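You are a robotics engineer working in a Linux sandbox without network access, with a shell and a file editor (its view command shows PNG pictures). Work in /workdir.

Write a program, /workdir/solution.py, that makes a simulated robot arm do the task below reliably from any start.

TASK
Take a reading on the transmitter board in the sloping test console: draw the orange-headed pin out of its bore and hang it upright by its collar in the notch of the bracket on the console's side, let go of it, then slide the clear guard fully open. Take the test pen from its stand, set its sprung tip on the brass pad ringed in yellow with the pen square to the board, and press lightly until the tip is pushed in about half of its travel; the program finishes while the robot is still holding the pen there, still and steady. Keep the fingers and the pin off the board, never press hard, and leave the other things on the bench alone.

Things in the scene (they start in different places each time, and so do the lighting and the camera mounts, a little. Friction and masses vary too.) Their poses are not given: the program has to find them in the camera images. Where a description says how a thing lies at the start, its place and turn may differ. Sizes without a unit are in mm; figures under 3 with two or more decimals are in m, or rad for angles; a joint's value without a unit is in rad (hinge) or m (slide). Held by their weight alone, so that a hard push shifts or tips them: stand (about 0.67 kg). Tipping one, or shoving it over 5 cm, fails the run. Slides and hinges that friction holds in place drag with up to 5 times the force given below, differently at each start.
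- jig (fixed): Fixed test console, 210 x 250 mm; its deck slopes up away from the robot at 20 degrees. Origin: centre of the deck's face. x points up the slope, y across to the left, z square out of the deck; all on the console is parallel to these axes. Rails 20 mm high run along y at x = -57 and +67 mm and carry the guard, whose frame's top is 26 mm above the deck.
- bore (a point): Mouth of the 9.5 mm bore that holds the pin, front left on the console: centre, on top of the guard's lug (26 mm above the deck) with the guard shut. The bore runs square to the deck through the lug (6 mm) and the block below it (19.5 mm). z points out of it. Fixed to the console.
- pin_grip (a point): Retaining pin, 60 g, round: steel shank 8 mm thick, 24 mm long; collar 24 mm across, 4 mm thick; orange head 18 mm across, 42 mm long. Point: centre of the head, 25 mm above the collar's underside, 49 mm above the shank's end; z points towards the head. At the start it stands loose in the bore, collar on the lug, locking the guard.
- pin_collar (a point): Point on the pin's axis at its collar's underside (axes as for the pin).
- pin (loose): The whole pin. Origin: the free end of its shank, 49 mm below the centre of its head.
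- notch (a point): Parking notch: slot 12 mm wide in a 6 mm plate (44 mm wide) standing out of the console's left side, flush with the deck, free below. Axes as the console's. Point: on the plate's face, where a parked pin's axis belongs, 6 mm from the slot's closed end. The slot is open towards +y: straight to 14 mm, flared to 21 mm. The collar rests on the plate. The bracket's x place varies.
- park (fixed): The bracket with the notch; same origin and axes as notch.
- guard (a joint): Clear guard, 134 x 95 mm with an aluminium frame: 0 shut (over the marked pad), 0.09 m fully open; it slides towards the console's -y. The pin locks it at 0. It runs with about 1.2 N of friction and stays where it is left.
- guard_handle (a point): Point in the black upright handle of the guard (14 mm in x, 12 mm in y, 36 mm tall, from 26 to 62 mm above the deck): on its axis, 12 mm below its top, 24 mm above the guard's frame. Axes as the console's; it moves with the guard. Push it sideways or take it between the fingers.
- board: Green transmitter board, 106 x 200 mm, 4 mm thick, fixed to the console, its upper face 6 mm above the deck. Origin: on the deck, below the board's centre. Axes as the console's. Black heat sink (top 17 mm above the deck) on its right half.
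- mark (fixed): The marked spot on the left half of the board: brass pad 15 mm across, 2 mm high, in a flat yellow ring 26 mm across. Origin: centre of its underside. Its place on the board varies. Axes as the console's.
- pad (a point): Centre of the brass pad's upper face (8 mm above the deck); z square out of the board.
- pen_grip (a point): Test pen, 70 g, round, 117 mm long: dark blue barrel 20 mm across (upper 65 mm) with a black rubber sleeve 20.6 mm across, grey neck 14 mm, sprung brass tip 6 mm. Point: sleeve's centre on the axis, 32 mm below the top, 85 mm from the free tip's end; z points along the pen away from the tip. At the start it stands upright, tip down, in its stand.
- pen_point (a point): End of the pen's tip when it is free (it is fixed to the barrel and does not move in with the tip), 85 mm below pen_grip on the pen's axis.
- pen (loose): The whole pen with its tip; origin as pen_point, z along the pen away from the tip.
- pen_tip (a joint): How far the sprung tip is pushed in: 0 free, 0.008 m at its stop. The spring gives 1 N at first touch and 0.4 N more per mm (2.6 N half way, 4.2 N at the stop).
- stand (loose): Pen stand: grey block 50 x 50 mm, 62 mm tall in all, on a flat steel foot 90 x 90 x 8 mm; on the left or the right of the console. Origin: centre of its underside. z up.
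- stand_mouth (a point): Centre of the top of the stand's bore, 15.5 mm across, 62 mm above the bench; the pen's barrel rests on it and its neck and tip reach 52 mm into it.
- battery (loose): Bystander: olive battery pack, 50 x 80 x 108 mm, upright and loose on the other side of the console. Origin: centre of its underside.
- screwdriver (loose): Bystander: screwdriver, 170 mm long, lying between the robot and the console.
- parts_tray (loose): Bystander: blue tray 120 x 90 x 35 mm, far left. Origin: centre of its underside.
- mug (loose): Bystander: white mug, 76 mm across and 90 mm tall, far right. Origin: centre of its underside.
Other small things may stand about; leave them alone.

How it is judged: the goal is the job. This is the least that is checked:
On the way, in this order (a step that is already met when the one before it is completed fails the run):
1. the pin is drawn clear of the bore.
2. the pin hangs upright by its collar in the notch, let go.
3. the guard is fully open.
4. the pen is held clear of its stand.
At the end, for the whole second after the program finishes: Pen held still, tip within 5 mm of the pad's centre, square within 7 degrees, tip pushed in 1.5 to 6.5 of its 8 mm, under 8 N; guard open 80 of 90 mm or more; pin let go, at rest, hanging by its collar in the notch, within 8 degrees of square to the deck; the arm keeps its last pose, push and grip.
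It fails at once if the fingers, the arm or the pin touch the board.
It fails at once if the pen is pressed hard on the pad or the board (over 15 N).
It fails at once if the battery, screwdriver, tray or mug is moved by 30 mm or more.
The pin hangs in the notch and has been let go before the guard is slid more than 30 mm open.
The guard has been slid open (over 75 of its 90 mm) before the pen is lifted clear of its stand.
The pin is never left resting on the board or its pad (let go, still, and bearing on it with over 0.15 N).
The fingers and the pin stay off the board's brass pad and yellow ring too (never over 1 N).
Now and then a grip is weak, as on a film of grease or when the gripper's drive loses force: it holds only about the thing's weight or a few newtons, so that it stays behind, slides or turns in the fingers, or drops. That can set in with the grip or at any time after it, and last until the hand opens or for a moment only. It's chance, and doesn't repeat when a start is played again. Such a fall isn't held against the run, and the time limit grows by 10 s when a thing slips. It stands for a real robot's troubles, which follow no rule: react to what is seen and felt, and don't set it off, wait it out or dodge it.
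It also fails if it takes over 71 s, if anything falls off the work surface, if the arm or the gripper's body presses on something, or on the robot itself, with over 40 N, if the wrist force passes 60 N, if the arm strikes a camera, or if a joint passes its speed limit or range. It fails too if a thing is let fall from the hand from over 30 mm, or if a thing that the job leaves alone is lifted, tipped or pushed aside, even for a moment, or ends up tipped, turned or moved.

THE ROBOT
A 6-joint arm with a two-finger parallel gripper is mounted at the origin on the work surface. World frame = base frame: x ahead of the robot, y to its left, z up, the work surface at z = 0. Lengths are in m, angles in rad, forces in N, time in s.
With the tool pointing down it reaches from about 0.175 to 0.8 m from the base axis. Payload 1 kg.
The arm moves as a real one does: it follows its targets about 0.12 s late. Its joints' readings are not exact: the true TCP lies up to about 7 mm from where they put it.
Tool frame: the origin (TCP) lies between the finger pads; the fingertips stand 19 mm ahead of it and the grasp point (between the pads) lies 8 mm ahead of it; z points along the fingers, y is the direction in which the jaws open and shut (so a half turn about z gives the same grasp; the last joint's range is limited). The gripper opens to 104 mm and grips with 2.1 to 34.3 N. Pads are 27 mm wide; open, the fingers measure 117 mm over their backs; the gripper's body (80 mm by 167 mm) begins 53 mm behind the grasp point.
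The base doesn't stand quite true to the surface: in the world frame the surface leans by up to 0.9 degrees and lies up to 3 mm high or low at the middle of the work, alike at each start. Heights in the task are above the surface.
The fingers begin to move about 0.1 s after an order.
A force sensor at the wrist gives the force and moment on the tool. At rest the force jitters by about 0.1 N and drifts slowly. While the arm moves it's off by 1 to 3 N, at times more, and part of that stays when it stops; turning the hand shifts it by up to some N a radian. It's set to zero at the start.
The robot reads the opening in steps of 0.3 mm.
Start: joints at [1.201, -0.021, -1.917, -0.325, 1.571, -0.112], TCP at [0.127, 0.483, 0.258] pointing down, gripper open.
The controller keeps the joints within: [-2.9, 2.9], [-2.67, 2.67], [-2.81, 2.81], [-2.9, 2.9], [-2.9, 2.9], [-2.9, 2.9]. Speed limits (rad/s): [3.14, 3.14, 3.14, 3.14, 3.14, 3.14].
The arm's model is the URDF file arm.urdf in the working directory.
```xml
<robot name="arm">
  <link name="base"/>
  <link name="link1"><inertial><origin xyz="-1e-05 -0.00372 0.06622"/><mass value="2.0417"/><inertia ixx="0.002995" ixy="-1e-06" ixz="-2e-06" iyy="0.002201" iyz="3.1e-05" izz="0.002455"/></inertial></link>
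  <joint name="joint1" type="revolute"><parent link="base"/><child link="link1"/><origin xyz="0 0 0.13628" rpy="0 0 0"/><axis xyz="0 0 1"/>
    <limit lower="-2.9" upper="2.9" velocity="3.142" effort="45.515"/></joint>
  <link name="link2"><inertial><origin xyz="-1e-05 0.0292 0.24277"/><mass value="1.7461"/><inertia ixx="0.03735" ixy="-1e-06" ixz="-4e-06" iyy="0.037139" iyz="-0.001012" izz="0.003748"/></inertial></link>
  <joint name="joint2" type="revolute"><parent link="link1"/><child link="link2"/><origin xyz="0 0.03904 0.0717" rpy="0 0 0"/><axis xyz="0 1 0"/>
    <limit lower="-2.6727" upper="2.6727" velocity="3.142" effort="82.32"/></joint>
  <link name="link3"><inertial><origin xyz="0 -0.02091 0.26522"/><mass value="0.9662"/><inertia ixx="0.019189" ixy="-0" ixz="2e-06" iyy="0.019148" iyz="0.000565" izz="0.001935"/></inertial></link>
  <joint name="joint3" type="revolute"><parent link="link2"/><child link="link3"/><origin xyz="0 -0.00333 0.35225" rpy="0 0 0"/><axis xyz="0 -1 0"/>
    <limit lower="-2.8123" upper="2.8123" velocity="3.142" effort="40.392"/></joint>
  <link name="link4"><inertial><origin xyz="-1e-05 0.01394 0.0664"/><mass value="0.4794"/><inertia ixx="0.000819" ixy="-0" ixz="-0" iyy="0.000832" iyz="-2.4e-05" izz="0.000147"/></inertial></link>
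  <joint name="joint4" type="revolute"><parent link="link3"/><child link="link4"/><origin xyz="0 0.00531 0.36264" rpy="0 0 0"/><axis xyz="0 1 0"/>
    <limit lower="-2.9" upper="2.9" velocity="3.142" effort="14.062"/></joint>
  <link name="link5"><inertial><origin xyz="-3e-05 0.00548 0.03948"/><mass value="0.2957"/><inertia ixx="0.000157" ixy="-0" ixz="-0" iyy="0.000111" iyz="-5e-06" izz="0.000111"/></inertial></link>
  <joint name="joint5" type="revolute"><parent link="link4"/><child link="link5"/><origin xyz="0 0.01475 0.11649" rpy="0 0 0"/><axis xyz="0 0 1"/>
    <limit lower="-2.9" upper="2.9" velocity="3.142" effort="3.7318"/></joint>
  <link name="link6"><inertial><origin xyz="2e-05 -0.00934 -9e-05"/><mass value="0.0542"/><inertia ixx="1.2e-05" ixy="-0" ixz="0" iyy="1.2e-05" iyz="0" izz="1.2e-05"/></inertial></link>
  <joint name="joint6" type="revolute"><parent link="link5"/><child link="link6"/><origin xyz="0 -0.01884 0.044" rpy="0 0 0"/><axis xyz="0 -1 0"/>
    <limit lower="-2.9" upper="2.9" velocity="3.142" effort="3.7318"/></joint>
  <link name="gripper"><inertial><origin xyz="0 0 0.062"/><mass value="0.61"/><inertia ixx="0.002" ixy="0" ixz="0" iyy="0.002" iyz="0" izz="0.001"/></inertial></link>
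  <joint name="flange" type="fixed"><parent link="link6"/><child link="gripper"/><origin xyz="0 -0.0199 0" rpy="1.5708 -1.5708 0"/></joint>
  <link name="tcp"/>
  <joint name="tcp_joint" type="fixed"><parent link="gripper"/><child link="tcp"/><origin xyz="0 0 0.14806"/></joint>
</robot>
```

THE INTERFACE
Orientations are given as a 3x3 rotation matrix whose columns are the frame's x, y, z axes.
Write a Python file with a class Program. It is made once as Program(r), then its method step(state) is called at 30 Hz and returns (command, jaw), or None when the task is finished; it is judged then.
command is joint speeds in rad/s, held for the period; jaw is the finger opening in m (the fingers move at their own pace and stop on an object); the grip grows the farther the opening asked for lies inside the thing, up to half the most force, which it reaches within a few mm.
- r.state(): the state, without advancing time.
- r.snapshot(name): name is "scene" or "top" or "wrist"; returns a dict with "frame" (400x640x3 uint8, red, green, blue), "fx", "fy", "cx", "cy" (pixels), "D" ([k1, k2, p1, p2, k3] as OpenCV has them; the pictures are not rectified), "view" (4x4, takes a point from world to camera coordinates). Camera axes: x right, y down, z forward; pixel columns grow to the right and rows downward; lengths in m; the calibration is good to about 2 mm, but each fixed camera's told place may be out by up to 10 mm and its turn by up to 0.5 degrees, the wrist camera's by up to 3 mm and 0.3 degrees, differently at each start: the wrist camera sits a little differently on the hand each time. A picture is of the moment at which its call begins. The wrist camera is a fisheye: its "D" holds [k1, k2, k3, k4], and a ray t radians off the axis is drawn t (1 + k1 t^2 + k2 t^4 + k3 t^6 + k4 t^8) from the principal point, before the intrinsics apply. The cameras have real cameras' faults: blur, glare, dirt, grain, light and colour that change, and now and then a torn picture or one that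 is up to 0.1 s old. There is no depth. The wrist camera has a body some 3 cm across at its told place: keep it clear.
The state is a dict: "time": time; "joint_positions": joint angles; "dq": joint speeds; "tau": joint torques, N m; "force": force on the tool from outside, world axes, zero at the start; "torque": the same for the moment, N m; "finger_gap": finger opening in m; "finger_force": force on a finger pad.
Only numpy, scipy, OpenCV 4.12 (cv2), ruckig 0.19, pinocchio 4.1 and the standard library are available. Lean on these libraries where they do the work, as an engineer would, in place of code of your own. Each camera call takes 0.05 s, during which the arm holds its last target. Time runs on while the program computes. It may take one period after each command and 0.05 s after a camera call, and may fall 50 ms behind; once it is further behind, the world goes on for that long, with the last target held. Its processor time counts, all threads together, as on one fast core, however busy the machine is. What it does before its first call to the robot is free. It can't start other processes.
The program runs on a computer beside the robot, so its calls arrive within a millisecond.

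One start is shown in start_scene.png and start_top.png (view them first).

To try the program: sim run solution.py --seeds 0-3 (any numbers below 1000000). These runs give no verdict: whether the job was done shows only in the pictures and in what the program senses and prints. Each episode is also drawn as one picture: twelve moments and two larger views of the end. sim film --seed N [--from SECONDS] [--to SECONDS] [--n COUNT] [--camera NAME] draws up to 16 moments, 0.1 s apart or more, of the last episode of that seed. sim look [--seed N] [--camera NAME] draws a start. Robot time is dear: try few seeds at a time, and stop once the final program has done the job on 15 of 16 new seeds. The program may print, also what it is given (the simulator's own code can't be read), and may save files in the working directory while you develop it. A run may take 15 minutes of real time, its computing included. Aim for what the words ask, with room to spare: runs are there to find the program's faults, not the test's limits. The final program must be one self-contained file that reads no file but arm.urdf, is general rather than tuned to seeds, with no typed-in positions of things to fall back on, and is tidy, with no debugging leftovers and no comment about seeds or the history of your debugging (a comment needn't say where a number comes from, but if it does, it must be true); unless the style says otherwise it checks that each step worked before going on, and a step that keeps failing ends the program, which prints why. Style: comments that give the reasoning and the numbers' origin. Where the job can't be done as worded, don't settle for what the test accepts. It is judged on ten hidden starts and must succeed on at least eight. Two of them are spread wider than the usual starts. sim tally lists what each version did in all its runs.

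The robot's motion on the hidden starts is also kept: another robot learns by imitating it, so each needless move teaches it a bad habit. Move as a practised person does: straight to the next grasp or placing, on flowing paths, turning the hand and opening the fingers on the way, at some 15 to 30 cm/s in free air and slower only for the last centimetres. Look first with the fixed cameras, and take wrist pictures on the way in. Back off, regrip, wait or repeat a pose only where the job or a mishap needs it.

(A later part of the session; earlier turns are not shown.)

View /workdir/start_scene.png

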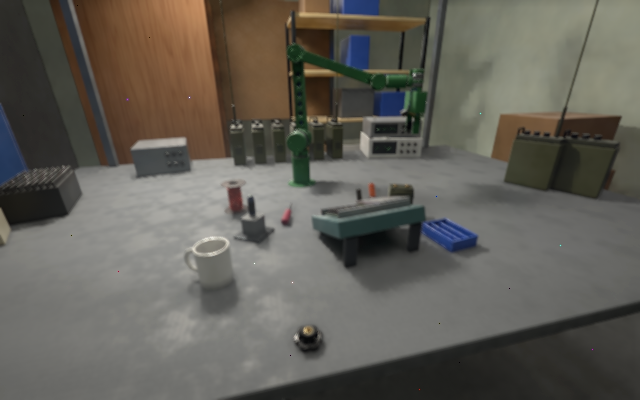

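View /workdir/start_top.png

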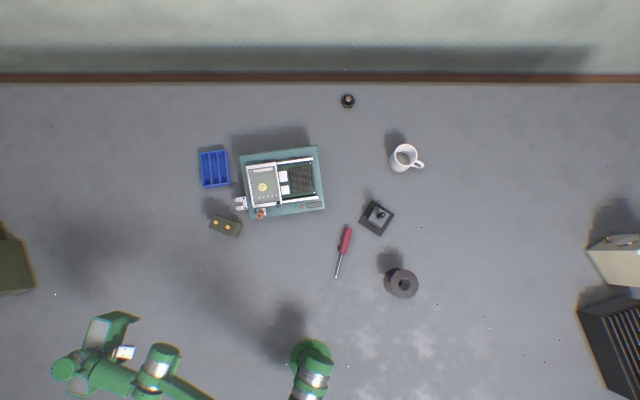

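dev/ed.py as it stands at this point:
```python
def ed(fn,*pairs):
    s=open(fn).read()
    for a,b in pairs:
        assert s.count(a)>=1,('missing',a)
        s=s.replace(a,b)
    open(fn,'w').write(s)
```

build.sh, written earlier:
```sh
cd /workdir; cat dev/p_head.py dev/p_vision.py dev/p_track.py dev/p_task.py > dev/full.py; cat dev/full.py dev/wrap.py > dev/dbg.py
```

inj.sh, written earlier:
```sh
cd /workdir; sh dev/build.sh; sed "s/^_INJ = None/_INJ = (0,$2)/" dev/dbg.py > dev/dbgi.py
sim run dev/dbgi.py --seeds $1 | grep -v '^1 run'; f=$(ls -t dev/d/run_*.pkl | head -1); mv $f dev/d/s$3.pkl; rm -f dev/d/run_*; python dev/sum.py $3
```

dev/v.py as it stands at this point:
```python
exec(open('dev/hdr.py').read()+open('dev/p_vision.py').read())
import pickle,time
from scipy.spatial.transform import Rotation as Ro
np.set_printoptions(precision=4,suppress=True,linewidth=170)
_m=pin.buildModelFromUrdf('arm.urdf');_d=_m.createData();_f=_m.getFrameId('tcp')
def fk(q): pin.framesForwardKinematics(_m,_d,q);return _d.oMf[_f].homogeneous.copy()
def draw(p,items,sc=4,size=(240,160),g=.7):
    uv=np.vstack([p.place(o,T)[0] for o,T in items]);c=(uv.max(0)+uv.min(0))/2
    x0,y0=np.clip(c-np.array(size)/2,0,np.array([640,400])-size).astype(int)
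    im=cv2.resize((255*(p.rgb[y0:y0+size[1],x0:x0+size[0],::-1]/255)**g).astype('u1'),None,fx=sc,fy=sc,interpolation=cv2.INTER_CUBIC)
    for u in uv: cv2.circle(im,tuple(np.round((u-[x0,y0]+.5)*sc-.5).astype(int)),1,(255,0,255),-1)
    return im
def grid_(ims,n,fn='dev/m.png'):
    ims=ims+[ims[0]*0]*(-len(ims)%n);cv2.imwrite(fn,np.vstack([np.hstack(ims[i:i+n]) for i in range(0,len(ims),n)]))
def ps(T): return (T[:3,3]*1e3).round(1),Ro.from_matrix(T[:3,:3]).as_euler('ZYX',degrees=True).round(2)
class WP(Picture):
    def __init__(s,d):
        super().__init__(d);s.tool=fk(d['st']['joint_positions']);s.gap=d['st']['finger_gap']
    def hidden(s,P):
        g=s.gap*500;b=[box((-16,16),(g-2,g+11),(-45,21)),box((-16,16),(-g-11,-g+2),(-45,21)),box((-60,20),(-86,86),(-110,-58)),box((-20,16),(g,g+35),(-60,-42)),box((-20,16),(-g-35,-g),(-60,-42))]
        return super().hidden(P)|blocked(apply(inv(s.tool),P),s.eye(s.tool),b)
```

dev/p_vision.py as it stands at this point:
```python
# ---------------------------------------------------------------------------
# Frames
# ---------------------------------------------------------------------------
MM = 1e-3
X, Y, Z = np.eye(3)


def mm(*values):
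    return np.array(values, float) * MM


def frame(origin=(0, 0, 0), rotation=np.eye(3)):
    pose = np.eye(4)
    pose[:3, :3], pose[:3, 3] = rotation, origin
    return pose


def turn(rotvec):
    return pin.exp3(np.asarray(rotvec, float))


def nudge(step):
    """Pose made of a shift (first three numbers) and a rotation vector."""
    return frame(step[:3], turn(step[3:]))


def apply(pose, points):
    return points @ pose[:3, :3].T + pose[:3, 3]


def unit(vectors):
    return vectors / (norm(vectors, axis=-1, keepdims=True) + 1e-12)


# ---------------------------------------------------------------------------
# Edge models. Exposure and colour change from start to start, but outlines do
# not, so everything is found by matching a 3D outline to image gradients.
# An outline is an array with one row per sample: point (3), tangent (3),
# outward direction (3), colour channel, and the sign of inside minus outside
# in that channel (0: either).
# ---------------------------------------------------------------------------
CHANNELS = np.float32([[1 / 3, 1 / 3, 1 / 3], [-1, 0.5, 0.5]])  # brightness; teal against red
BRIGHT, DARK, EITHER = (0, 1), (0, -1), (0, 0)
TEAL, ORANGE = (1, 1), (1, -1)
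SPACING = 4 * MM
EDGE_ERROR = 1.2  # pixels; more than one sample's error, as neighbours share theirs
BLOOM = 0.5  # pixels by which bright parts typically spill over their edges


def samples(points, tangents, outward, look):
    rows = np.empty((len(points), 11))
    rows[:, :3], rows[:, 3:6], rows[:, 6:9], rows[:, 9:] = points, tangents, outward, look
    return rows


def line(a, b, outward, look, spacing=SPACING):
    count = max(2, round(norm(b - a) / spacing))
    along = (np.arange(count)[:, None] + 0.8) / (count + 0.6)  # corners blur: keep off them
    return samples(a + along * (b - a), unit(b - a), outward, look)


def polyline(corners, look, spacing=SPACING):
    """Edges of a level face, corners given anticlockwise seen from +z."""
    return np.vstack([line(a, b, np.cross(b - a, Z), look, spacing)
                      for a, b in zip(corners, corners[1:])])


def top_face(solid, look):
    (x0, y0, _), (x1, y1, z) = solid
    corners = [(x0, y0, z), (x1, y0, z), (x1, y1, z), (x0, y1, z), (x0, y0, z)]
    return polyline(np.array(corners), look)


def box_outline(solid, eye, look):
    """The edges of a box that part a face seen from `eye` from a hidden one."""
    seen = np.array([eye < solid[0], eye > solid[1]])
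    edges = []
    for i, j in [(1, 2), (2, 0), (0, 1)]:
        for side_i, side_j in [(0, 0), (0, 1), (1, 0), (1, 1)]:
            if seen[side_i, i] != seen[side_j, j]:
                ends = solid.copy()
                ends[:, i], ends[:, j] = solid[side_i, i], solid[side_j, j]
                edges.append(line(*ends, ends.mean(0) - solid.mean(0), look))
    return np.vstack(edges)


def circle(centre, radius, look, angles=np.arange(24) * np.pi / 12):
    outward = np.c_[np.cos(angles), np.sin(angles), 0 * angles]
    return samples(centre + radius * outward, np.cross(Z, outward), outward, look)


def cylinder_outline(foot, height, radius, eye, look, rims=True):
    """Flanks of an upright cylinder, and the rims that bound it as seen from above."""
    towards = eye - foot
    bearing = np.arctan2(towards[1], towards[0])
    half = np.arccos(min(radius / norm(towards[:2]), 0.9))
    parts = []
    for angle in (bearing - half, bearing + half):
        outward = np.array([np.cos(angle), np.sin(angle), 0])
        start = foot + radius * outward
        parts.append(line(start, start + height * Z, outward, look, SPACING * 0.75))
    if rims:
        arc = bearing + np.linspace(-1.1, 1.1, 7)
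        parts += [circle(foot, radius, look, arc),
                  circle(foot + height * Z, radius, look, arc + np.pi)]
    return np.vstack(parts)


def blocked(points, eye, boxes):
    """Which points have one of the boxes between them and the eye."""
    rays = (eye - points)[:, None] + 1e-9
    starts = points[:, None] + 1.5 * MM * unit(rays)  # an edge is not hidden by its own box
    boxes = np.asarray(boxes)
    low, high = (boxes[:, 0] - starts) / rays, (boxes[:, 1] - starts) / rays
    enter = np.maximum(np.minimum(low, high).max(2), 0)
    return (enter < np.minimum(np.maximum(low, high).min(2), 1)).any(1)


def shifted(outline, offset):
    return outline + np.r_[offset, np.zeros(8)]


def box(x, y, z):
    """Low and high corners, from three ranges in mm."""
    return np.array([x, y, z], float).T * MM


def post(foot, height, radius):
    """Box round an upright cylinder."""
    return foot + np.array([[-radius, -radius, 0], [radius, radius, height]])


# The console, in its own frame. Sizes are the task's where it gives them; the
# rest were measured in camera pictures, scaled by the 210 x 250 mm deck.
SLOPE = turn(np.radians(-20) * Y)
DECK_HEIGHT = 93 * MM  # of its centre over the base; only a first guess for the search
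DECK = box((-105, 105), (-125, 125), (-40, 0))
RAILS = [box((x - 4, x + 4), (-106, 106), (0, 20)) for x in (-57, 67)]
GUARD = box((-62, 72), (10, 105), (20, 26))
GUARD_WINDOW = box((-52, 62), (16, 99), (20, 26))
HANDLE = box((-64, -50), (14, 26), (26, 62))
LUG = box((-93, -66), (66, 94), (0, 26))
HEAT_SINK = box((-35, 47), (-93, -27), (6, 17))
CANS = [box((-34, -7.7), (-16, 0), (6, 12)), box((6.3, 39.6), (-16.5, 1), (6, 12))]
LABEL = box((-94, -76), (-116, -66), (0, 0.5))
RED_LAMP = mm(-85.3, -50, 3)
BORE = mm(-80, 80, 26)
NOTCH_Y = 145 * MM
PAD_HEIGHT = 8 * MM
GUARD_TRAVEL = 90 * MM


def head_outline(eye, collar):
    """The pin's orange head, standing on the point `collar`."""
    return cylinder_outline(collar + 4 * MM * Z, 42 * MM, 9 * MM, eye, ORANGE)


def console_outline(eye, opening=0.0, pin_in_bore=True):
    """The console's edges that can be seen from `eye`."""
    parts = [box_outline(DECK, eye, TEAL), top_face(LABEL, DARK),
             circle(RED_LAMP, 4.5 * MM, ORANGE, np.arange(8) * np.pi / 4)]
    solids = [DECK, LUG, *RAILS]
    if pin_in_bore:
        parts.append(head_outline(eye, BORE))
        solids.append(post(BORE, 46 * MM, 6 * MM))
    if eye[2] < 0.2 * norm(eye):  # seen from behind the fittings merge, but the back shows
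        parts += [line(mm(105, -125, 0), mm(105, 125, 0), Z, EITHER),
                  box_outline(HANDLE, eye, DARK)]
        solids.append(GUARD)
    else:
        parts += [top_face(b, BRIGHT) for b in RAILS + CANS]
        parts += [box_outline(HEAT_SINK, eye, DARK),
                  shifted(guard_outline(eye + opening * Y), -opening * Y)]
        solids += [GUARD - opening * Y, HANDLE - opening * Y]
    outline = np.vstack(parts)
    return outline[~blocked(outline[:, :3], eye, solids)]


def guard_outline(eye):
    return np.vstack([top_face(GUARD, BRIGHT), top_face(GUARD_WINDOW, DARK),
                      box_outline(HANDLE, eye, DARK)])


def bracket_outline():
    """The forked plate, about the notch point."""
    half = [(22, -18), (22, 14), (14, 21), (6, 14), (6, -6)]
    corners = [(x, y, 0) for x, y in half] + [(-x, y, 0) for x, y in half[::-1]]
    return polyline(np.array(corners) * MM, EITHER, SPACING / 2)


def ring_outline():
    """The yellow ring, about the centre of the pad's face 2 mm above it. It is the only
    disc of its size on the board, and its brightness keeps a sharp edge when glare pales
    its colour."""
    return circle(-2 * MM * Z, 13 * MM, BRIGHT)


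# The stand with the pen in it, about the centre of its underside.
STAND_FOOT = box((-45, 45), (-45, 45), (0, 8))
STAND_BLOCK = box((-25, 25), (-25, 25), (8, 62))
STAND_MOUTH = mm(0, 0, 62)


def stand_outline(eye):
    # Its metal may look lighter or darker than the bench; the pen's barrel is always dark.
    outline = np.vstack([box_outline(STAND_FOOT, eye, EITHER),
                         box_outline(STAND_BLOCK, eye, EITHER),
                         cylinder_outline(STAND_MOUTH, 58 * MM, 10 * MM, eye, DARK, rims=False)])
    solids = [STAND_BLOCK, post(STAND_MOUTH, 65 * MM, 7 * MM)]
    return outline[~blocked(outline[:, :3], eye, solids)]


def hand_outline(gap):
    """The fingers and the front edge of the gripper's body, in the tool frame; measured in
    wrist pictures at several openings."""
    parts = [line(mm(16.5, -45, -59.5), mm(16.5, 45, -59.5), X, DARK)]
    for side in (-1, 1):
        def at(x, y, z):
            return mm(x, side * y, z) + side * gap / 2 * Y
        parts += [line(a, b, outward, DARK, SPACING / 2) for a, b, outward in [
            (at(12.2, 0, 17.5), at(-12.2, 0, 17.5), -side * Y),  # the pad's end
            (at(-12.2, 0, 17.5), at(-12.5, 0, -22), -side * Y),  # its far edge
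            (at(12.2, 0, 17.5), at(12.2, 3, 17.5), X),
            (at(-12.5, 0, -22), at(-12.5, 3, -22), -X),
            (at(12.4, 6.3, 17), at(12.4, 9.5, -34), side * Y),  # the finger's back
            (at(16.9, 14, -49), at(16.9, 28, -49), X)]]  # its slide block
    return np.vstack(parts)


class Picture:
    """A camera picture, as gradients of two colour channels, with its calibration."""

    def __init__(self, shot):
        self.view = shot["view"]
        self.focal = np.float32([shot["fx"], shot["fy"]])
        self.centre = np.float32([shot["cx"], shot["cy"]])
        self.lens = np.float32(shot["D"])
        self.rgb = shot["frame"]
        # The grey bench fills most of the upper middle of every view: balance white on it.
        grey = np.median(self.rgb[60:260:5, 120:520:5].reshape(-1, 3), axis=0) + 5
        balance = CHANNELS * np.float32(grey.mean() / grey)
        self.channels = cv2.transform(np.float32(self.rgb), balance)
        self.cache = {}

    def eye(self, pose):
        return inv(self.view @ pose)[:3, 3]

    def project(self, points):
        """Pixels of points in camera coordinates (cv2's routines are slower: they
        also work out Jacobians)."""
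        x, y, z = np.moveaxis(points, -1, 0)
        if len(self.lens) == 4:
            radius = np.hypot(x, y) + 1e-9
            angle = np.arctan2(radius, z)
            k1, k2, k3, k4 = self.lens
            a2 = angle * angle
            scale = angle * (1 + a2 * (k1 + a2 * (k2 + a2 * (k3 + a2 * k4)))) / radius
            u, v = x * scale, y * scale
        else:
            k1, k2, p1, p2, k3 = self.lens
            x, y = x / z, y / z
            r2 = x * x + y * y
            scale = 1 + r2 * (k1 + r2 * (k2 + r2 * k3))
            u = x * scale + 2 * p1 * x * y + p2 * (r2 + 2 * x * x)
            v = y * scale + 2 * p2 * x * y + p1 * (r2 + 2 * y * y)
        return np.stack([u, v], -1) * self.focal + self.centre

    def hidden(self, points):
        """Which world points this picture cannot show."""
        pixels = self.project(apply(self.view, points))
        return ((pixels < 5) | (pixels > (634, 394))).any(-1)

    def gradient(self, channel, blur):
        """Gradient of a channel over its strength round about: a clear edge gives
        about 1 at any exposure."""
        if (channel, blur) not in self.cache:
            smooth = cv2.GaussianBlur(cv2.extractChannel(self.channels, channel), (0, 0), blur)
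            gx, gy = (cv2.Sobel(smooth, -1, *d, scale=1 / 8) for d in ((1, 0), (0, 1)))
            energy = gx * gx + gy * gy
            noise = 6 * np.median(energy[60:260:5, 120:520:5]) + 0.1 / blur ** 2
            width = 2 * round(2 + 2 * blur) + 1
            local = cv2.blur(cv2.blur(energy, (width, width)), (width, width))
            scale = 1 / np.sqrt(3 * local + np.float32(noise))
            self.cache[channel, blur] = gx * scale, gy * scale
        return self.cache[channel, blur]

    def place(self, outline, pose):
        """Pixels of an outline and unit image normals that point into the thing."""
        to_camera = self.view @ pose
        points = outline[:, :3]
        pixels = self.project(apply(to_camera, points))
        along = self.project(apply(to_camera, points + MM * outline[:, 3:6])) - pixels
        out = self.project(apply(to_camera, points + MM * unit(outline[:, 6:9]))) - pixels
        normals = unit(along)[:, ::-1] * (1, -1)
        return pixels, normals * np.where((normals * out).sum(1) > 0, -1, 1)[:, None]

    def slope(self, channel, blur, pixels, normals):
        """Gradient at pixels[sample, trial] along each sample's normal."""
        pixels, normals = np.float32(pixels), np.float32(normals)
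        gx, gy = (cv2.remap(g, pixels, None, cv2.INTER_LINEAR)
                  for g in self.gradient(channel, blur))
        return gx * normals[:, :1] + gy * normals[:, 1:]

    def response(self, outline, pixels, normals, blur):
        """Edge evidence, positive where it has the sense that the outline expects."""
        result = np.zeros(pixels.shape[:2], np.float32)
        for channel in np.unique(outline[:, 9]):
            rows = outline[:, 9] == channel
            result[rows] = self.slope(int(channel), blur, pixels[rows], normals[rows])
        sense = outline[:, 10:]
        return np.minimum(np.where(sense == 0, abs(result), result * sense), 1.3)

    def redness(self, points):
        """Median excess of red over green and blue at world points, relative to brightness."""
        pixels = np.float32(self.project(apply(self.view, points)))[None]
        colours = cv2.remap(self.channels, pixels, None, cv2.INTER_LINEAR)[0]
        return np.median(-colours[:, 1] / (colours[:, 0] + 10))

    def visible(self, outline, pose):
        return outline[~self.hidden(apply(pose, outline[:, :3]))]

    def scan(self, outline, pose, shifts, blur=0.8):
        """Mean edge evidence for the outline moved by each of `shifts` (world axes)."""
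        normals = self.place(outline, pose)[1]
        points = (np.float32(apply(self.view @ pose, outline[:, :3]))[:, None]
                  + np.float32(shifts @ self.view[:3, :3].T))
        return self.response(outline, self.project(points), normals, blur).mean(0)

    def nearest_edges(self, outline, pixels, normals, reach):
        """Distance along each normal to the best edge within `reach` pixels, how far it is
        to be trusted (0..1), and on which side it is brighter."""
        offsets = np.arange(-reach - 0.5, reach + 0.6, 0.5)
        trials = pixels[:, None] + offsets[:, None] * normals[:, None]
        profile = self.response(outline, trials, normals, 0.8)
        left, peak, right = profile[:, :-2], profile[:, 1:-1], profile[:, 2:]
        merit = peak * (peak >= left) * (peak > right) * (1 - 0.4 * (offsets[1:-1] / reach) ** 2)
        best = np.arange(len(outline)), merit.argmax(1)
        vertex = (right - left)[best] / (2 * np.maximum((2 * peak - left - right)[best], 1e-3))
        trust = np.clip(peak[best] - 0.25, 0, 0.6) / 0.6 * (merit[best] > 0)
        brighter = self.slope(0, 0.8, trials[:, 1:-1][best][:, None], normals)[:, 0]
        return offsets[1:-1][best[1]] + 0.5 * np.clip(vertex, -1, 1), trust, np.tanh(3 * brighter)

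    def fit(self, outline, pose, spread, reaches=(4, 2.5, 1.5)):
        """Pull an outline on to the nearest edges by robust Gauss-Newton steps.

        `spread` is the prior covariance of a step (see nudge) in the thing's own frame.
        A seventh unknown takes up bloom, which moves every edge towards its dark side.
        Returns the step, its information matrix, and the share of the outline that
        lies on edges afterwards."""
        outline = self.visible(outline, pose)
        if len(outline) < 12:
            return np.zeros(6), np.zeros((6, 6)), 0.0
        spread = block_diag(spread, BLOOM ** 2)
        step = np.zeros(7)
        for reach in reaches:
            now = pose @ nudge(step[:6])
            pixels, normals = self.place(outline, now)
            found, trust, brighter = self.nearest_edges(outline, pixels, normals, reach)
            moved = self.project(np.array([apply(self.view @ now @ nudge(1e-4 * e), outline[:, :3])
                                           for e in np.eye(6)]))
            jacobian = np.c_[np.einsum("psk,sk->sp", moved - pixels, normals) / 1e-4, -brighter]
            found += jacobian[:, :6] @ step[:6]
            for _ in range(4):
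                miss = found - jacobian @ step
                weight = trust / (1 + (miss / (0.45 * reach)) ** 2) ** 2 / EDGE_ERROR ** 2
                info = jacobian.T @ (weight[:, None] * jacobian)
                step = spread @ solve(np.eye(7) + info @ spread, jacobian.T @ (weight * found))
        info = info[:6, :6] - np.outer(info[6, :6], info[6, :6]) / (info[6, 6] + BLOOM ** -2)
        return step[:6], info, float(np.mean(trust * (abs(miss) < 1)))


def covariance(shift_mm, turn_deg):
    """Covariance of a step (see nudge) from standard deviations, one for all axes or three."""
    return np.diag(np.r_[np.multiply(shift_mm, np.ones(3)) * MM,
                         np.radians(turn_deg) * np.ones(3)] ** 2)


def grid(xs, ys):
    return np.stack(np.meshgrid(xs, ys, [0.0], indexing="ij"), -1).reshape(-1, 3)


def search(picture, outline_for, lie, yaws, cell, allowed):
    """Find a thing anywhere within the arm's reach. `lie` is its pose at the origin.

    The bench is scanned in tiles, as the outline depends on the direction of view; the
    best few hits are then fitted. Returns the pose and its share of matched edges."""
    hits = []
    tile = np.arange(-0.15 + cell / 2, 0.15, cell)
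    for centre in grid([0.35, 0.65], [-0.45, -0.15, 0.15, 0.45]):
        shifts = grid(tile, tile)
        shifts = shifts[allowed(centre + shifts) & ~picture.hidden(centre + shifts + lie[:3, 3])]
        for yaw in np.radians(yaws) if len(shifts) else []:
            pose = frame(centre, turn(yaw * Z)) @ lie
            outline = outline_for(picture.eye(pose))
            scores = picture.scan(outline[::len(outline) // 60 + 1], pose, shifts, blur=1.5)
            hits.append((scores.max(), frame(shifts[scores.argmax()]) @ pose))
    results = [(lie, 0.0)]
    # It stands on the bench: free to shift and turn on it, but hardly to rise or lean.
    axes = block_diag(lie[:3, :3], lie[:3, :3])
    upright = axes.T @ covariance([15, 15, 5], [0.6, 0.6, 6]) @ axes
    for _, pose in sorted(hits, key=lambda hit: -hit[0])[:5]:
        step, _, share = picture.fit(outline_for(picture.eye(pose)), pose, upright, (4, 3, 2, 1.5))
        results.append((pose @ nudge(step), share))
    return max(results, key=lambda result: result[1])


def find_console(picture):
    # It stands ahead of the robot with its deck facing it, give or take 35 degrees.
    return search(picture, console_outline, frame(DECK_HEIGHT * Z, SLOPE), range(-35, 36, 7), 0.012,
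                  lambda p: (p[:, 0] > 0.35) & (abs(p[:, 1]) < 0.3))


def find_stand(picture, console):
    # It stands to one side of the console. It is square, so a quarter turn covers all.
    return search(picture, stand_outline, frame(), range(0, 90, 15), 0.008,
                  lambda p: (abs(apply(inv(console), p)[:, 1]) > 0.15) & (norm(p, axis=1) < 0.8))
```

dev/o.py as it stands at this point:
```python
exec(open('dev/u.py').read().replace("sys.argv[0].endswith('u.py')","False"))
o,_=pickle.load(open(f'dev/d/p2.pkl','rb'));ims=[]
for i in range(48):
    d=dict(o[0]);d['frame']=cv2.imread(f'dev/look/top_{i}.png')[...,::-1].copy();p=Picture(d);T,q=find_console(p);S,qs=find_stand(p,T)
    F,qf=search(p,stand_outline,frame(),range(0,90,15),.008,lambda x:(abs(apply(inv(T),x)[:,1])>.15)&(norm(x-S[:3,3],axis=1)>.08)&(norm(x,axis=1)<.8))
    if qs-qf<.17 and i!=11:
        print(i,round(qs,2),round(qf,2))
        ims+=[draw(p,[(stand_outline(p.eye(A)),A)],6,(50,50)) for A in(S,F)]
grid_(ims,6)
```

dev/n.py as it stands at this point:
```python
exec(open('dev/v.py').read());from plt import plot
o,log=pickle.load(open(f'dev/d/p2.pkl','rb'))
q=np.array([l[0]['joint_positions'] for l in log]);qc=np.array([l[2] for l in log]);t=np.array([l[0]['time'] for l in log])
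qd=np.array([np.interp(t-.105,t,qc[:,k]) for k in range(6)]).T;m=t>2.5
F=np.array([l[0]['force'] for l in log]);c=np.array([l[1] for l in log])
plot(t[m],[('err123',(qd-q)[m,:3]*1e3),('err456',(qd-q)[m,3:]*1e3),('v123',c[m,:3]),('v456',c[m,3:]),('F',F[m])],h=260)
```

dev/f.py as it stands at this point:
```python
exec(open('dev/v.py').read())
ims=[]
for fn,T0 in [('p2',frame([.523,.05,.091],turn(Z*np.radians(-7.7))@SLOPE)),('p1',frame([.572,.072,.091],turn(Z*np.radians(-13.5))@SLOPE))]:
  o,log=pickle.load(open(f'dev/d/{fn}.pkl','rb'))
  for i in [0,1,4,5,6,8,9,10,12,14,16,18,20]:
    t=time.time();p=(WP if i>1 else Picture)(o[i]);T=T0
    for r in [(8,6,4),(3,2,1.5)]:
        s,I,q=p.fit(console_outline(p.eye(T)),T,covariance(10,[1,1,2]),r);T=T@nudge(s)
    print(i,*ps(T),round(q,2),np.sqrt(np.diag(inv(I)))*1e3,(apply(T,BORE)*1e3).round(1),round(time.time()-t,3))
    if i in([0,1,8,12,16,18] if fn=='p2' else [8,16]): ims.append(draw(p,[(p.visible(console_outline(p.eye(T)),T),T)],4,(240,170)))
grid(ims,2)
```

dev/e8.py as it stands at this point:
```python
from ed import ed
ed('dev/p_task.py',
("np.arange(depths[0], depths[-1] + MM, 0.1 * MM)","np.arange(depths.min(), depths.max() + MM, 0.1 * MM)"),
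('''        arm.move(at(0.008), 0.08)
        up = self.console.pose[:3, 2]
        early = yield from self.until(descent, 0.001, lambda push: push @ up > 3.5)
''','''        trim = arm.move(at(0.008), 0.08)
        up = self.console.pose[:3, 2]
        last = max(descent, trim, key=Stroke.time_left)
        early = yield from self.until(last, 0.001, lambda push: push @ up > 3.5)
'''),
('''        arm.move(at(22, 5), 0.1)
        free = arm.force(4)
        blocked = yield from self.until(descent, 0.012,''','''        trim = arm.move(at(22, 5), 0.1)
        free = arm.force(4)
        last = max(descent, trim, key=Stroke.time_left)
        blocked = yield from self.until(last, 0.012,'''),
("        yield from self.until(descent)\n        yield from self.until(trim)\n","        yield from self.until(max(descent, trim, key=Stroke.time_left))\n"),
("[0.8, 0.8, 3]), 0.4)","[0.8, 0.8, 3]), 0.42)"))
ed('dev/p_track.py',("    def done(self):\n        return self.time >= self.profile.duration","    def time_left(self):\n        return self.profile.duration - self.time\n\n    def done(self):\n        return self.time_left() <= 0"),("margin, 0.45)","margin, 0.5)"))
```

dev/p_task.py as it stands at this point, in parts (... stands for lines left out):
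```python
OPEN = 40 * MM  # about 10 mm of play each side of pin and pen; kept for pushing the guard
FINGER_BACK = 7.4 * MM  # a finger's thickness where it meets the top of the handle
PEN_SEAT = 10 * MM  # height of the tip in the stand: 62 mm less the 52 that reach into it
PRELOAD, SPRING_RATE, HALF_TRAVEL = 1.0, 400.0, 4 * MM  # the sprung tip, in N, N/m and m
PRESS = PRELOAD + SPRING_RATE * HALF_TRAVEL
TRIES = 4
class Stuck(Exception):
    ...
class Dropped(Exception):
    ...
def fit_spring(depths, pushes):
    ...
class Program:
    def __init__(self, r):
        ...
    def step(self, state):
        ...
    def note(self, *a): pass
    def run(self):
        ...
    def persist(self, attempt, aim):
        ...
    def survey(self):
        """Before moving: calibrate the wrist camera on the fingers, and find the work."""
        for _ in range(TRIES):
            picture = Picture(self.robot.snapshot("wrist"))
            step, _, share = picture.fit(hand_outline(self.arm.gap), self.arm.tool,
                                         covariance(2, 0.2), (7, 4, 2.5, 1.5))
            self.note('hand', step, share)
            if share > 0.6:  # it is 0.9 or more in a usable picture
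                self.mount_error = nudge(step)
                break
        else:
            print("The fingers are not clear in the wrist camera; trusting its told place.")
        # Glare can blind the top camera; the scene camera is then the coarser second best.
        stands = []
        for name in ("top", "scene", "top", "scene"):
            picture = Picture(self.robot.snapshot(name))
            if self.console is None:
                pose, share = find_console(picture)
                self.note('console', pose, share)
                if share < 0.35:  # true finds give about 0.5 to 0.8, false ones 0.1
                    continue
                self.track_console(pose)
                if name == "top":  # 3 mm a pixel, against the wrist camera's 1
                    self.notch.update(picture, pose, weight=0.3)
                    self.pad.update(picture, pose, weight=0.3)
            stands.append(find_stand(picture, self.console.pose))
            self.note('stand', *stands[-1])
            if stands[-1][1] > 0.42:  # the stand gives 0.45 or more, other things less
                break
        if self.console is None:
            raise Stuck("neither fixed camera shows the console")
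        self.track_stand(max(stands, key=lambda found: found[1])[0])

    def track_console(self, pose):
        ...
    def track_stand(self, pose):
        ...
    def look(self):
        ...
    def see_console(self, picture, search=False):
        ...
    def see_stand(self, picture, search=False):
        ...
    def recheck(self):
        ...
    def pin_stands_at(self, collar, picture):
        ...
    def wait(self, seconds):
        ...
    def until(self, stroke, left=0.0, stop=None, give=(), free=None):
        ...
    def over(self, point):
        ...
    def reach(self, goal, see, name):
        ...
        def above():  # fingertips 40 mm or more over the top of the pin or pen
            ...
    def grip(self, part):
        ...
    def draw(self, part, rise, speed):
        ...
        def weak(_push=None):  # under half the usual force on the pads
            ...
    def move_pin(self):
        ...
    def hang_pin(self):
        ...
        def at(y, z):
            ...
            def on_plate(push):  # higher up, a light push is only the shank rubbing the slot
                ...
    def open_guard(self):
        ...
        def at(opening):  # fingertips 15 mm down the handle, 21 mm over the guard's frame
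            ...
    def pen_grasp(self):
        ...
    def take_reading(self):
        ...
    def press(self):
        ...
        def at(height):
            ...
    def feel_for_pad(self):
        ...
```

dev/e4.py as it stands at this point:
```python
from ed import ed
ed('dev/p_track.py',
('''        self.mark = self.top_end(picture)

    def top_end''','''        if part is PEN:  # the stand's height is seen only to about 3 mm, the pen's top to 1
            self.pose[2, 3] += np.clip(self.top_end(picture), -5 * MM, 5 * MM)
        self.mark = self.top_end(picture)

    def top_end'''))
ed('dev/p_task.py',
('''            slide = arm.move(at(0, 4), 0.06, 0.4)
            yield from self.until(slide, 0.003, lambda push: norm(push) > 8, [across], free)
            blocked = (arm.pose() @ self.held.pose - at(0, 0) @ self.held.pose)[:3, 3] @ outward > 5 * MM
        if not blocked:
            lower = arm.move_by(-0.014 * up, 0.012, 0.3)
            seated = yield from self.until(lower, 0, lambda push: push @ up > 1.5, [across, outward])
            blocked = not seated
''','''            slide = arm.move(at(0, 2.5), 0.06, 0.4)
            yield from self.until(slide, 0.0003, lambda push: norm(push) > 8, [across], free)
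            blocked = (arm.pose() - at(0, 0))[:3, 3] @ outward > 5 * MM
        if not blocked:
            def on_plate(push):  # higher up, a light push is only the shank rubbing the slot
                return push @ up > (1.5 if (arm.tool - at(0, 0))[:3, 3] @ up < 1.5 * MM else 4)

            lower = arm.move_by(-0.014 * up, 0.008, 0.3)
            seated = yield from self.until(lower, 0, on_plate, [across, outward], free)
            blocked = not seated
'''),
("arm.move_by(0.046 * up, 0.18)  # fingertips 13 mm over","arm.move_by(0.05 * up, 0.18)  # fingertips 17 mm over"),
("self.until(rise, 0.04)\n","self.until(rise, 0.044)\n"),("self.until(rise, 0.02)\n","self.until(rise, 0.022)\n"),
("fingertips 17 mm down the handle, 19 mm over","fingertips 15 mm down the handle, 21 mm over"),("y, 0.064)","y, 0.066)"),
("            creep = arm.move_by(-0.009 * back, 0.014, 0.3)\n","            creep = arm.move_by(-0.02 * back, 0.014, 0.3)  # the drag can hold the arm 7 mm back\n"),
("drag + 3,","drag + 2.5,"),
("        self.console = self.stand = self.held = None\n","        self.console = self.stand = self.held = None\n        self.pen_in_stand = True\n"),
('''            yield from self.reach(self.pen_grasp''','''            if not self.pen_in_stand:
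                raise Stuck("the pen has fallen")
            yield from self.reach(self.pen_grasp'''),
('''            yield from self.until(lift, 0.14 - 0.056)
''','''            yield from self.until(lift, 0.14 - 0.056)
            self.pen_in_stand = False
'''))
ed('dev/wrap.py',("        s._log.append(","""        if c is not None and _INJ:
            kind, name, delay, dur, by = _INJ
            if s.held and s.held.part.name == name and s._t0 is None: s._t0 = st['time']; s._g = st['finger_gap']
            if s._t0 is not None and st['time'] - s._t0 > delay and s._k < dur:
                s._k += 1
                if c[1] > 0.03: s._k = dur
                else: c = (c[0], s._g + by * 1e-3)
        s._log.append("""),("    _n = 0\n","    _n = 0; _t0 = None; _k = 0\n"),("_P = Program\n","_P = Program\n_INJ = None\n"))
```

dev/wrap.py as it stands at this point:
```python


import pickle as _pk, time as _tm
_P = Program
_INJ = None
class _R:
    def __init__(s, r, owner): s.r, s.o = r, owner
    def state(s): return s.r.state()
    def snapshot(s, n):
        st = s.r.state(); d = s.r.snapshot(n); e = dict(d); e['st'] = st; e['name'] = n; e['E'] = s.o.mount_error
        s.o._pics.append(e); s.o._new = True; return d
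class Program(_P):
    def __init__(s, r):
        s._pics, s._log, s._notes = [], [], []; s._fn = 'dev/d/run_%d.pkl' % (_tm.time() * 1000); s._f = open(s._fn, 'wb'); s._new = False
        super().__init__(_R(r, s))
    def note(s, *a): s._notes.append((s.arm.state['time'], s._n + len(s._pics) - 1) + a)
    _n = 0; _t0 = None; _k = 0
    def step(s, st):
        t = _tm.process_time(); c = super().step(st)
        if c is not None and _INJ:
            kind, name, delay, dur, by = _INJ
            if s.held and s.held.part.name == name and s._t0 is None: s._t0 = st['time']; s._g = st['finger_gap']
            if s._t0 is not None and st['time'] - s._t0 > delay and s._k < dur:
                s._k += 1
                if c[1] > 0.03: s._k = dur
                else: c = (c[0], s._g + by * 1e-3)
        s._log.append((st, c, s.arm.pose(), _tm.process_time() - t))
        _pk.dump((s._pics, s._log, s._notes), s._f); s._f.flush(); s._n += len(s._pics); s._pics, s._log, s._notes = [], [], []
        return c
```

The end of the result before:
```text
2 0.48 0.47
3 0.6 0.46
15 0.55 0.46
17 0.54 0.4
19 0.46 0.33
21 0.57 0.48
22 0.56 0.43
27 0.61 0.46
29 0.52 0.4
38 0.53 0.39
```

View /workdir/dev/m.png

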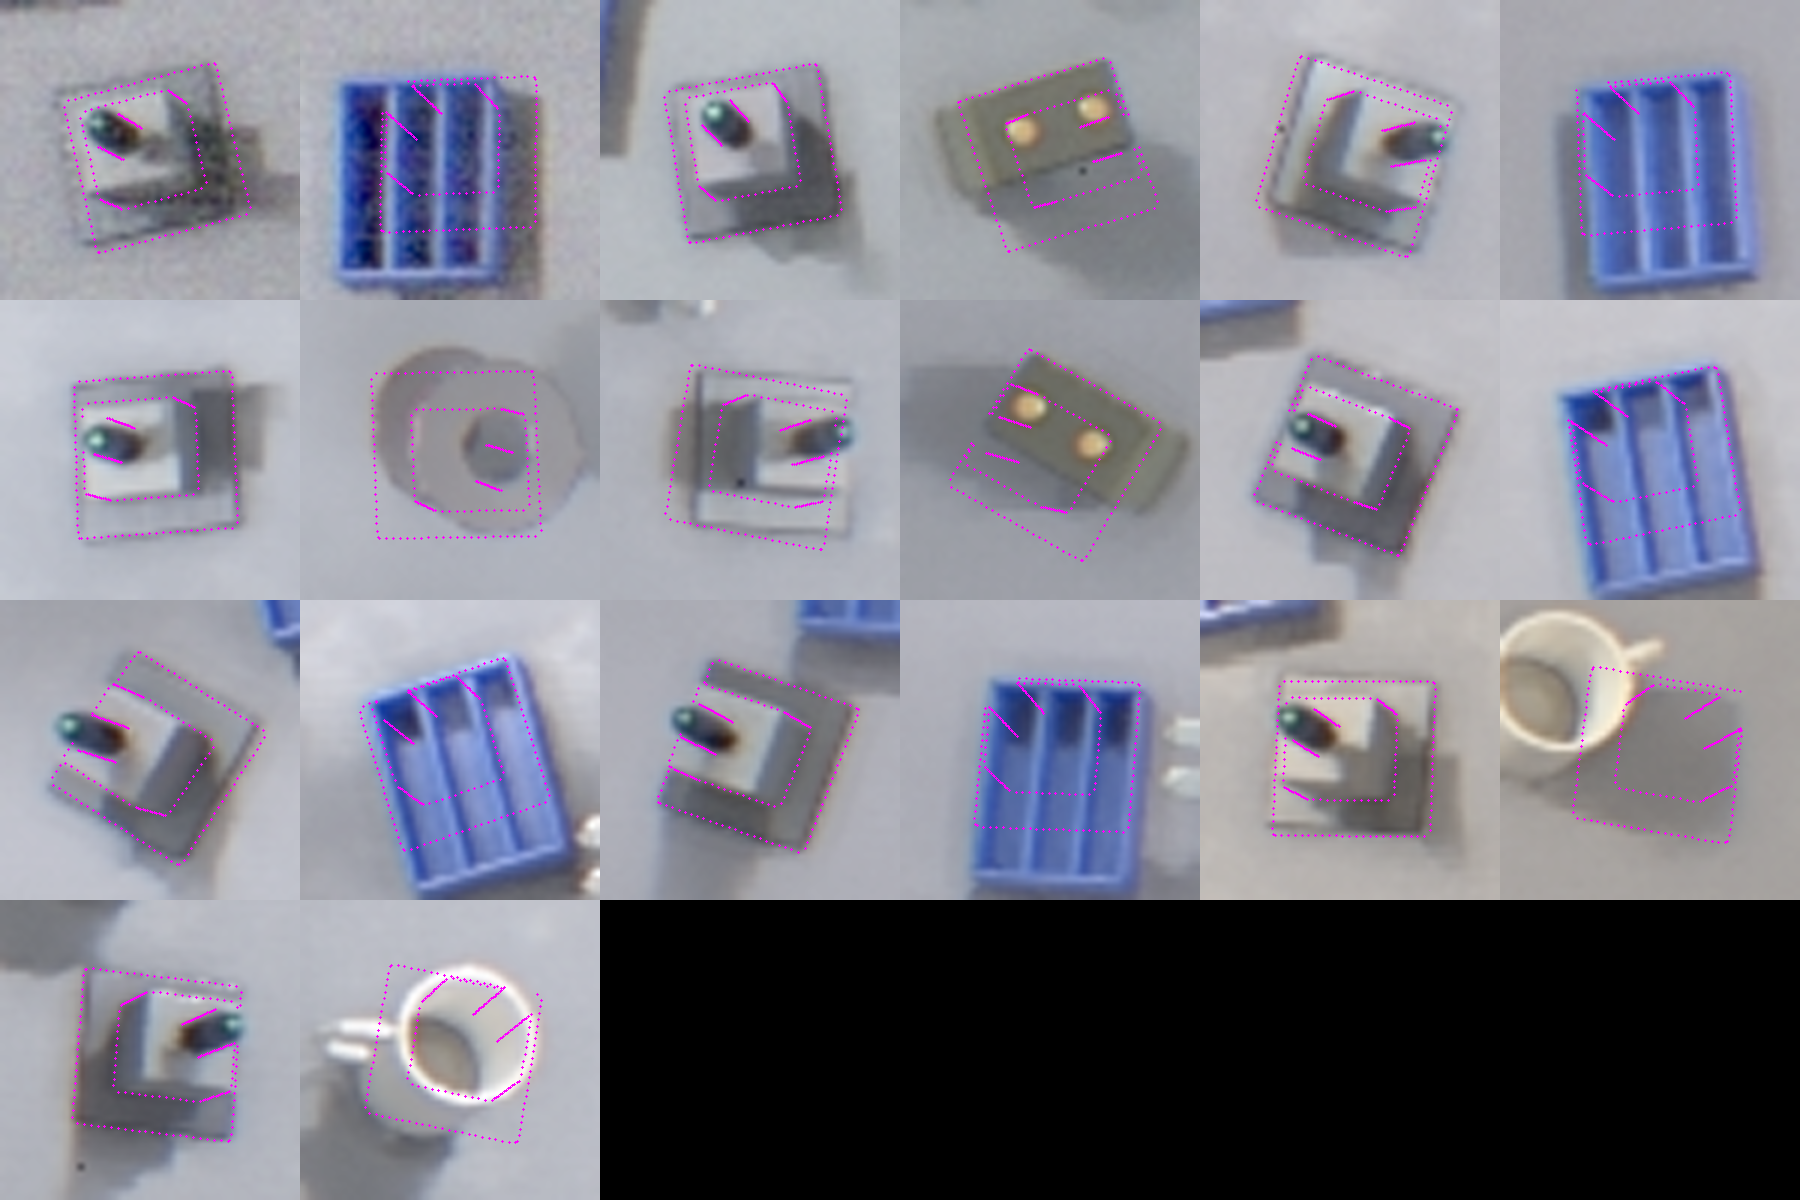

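```bash
cd /workdir; cat > dev/e9.py <<'E'
from ed import ed
ed('dev/p_vision.py',
('''    # Its metal may look lighter or darker than the bench; the pen's barrel is always dark.
    outline = np.vstack([box_outline(STAND_FOOT, eye, EITHER),
                         box_outline(STAND_BLOCK, eye, EITHER),
''','''    # Foot and sides may look lighter or darker than the bench; the block's top catches the
    # light and the pen's barrel is dark.
    sides = box_outline(STAND_BLOCK, eye, EITHER)
    outline = np.vstack([box_outline(STAND_FOOT, eye, EITHER), top_face(STAND_BLOCK, BRIGHT),
                         sides[sides[:, 2] < STAND_MOUTH[2] - MM],
'''))
E
python dev/e9.py; sh dev/build.sh; cat > dev/o.py <<'E'
exec(open('dev/u.py').read().replace("sys.argv[0].endswith('u.py')","False"))
o,_=pickle.load(open(f'dev/d/p2.pkl','rb'));R=[]
for i in range(48):
    d=dict(o[0]);d['frame']=cv2.imread(f'dev/look/top_{i}.png')[...,::-1].copy();p=Picture(d);T,q=find_console(p);S,qs=find_stand(p,T)
    F,qf=search(p,stand_outline,frame(),range(0,90,15),.008,lambda x:(abs(apply(inv(T),x)[:,1])>.15)&(norm(x-S[:3,3],axis=1)>.08)&(norm(x,axis=1)<.8))
    if i!=11:R.append((qs,qf,qs-qf))
R=np.sort(R,0).T;print(R[0,:8],R[1,-8:],R[2,:8])
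for s in [0,6,11,13,14,100,101,102,103,104,105,106,107]:
    P,L,N=load(s);st=[n for n in N if n[2]=='stand'][-1];tr=Track(st[3],covariance([12,12,4],[.8,.8,3]),.42);sh=[]
    ss=[n for n in N if n[2]=='seestand'][:3]
    for n in ss: tr.update(wp(P[n[1]]),stand_outline);sh.append(tr.share)
    print(s,np.array(sh),(apply(tr.pose,.095*Z)-apply(ss[-1][4],.095*Z))*1e3,fmt(tr.pose),'old z %.1f'%(ss[-1][4][2,3]*1e3))
for fn in ['p1','p2']:
    o,_=pickle.load(open(f'dev/d/{fn}.pkl','rb'));p=Picture(o[1]);T,q=find_console(p);S,qs=find_stand(p,T);print(fmt(S),qs)
P,L,N=load(11);p=Picture(P[2]);S,qs=find_stand(p,find_console(p)[0]);print(fmt(S),qs)
E
python dev/o.py
```

```text
[0.52 0.53 0.54 0.56 0.56 0.57 0.59 0.6 ] [0.38 0.38 0.38 0.38 0.39 0.39 0.41 0.42] [0.15 0.17 0.17 0.19 0.22 0.22 0.24 0.25]
0 [0.56 0.69 0.7 ] [-0.22 -0.09 -0.54] [ 416.  -213.     2.4][ 3.15 -0.91 -0.5 ] old z 2.9
6 [0.6  0.7  0.57] [-0.45  0.07  0.8 ] [550.4 410.8   4.3][70.67 -0.44 -0.79] old z 3.5
11 [0.67 0.57 0.65] [-0.43  0.09  1.1 ] [501.  187.6   1.9][69.45 -0.17 -0.98] old z 0.8
13 [0.81 0.67 0.74] [-0.31  0.02  0.45] [ 384.1 -279.5    4.7][63.8   0.02 -1.37] old z 4.2
14 [0.82 0.87 0.84] [ 0.04 -0.01 -0.14] [486.5 253.1   1.3][11.17 -0.64 -0.14] old z 1.4
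100 [0.68 0.67 0.61] [-1.39  0.26  1.22] [497.  277.7   0.4][90.87  0.54 -1.22] old z -0.9
101 [0.77 0.79 0.66] [-0.32 -0.11 -0.42] [ 364.2 -407.9   -0.9][80.42  0.02 -1.15] old z -0.5
102 [0.79 0.74 0.75] [ 0.51 -0.04  0.32] [445.6 337.9   2.4][67.63 -0.2  -0.74] old z 2.1
103 [0.72 0.66 0.73] [-0.44 -0.13 -0.19] [465.4 254.2   3.8][59.46 -0.49 -0.78] old z 4.0
104 [0.6  0.71 0.7 ] [-0.45 -0.02 -0.27] [ 461.1 -337.     0.5][73.41  0.07 -0.68] old z 0.8
105 [0.62 0.82 0.74] [ 0.15 -0.03 -0.19] [528.3 262.8   3.6][ 0.56 -0.75  0.12] old z 3.8
106 [0.65 0.77 0.68] [ 0.25 -0.02 -0.09] [489.6 364.3   0.1][83.99 -0.15 -0.55] old z 0.2
107 [0.69 0.79 0.7 ] [-1.19 -0.13  0.07] [451.9 286.    3.6][78.44 -0.15 -0.78] old z 3.5
[ 393.9 -213.2    0.2][ 2.64 -0.03  0.04] 0.626103411068519
[ 380.  -273.9   -1.9][64.13  0.09 -0.17] 0.6521172513759214
[495.  176.9  -2.4][68.4   0.31  0.01] 0.568606379642441
```

```bash
cd /workdir; cat > dev/e10.py <<'E'
from ed import ed
ed('dev/p_task.py',("> 0.42:  # the stand gives 0.45 or more, other things less","> 0.47:  # the stand gives 0.5 or more, other things about 0.4"))
ed('dev/wrap.py',("if s.held and s.held.part.name == name and s._t0 is None","if (s.held and s.held.part.name == name or name == 'first' and st['finger_force'] > 15) and s._t0 is None"))
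E
python dev/e10.py; sh dev/inj.sh 102 "'first',0.3,999,0.9" i1; sh dev/inj.sh 103 "'pen',2.4,999,0.645" i3; python - <<'E'
import sys;sys.path.insert(0,'dev');sys.argv=['x']
exec(open('dev/u.py').read())
P,L,N=load('i3');curves(L,14,40)
E
```

View /workdir/dev/m1.png

```text
seed 102: ran (18.97 s, 0.35 s of it while the program computed)
  peaks (forces smoothed over 0.04 s; joint_speed as a share of its limit): {'wrist_N': 8.35, 'joint_speed': 0.27}
  printed:
    Weak grip on the pin; gripping again.
    Holding the pen on the pad with 2.5 N, 0.3 mm off its centre by the joint readings.
seed 102 drawn, picture: /workdir/pics/film_28_102.png
== i1 T=17.7 Fmax 8.8@10.9 minshare con 0.57 stand 0.76 coarse [0.95, 0.67, 0.8]
    grip 17.5 17.13 32.0 ; slide 2.0 ; grip 17.5 17.15 32.0 ; slide 0.5 ; held -0.02 0.71 ; seated True [ 0.7  0.1 -0.3] [-2.34 -1.11  3.17] ; pin at 0.52 0.8691 ; guard True 4.53 0.6 [-2.24  7.91  0.56] ; grip 19.9 17.15 94.5 ; slide -1.0 ; held -0.02 0.65 ; held 0.01 0.77 ; press 2.53 10.56 3.9 [ 0.2  0.2 -1.7]
seed 103: ran (29.51 s, 0.36 s of it while the program computed)
  peaks (forces smoothed over 0.04 s; joint_speed as a share of its limit): {'wrist_N': 11.05, 'joint_speed': 0.25}
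  printed:
    The pen did not settle on the pad; lifting it to try again.
    The pen did not settle on the pad; lifting it to try again.
    The pen did not settle on the pad; lifting it to try again.
    The pen did not settle on the pad; lifting it to try again.
    Stopped at 28.2 s: could not hold the pen on the pad in 4 tries.
seed 103 drawn, picture: /workdir/pics/film_29_103.png
== i3 T=28.2 Fmax 11.3@9.3 minshare con 0.59 stand 0.66 coarse [0.98, 0.69, 0.84]
    grip 17.5 17.14 32.0 ; slide 0.0 ; held 0.00 0.84 ; seated True [ 0.7  0.6 -0.1] [-2.37 -0.53  2.86] ; pin at 0.84 1.0117 ; guard True 3.54 -0.4 [-5.04  6.12  1.09] ; grip 19.9 17.15 96.5 ; slide -0.5 ; held -0.02 0.78 ; held 0.00 0.85 ; held 0.25 0.12 ; held 0.14 0.14 ; held 0.24 0.12 ; held 0.14 0.14 ; held 0.25 0.12 ; held 0.13 0.15
```

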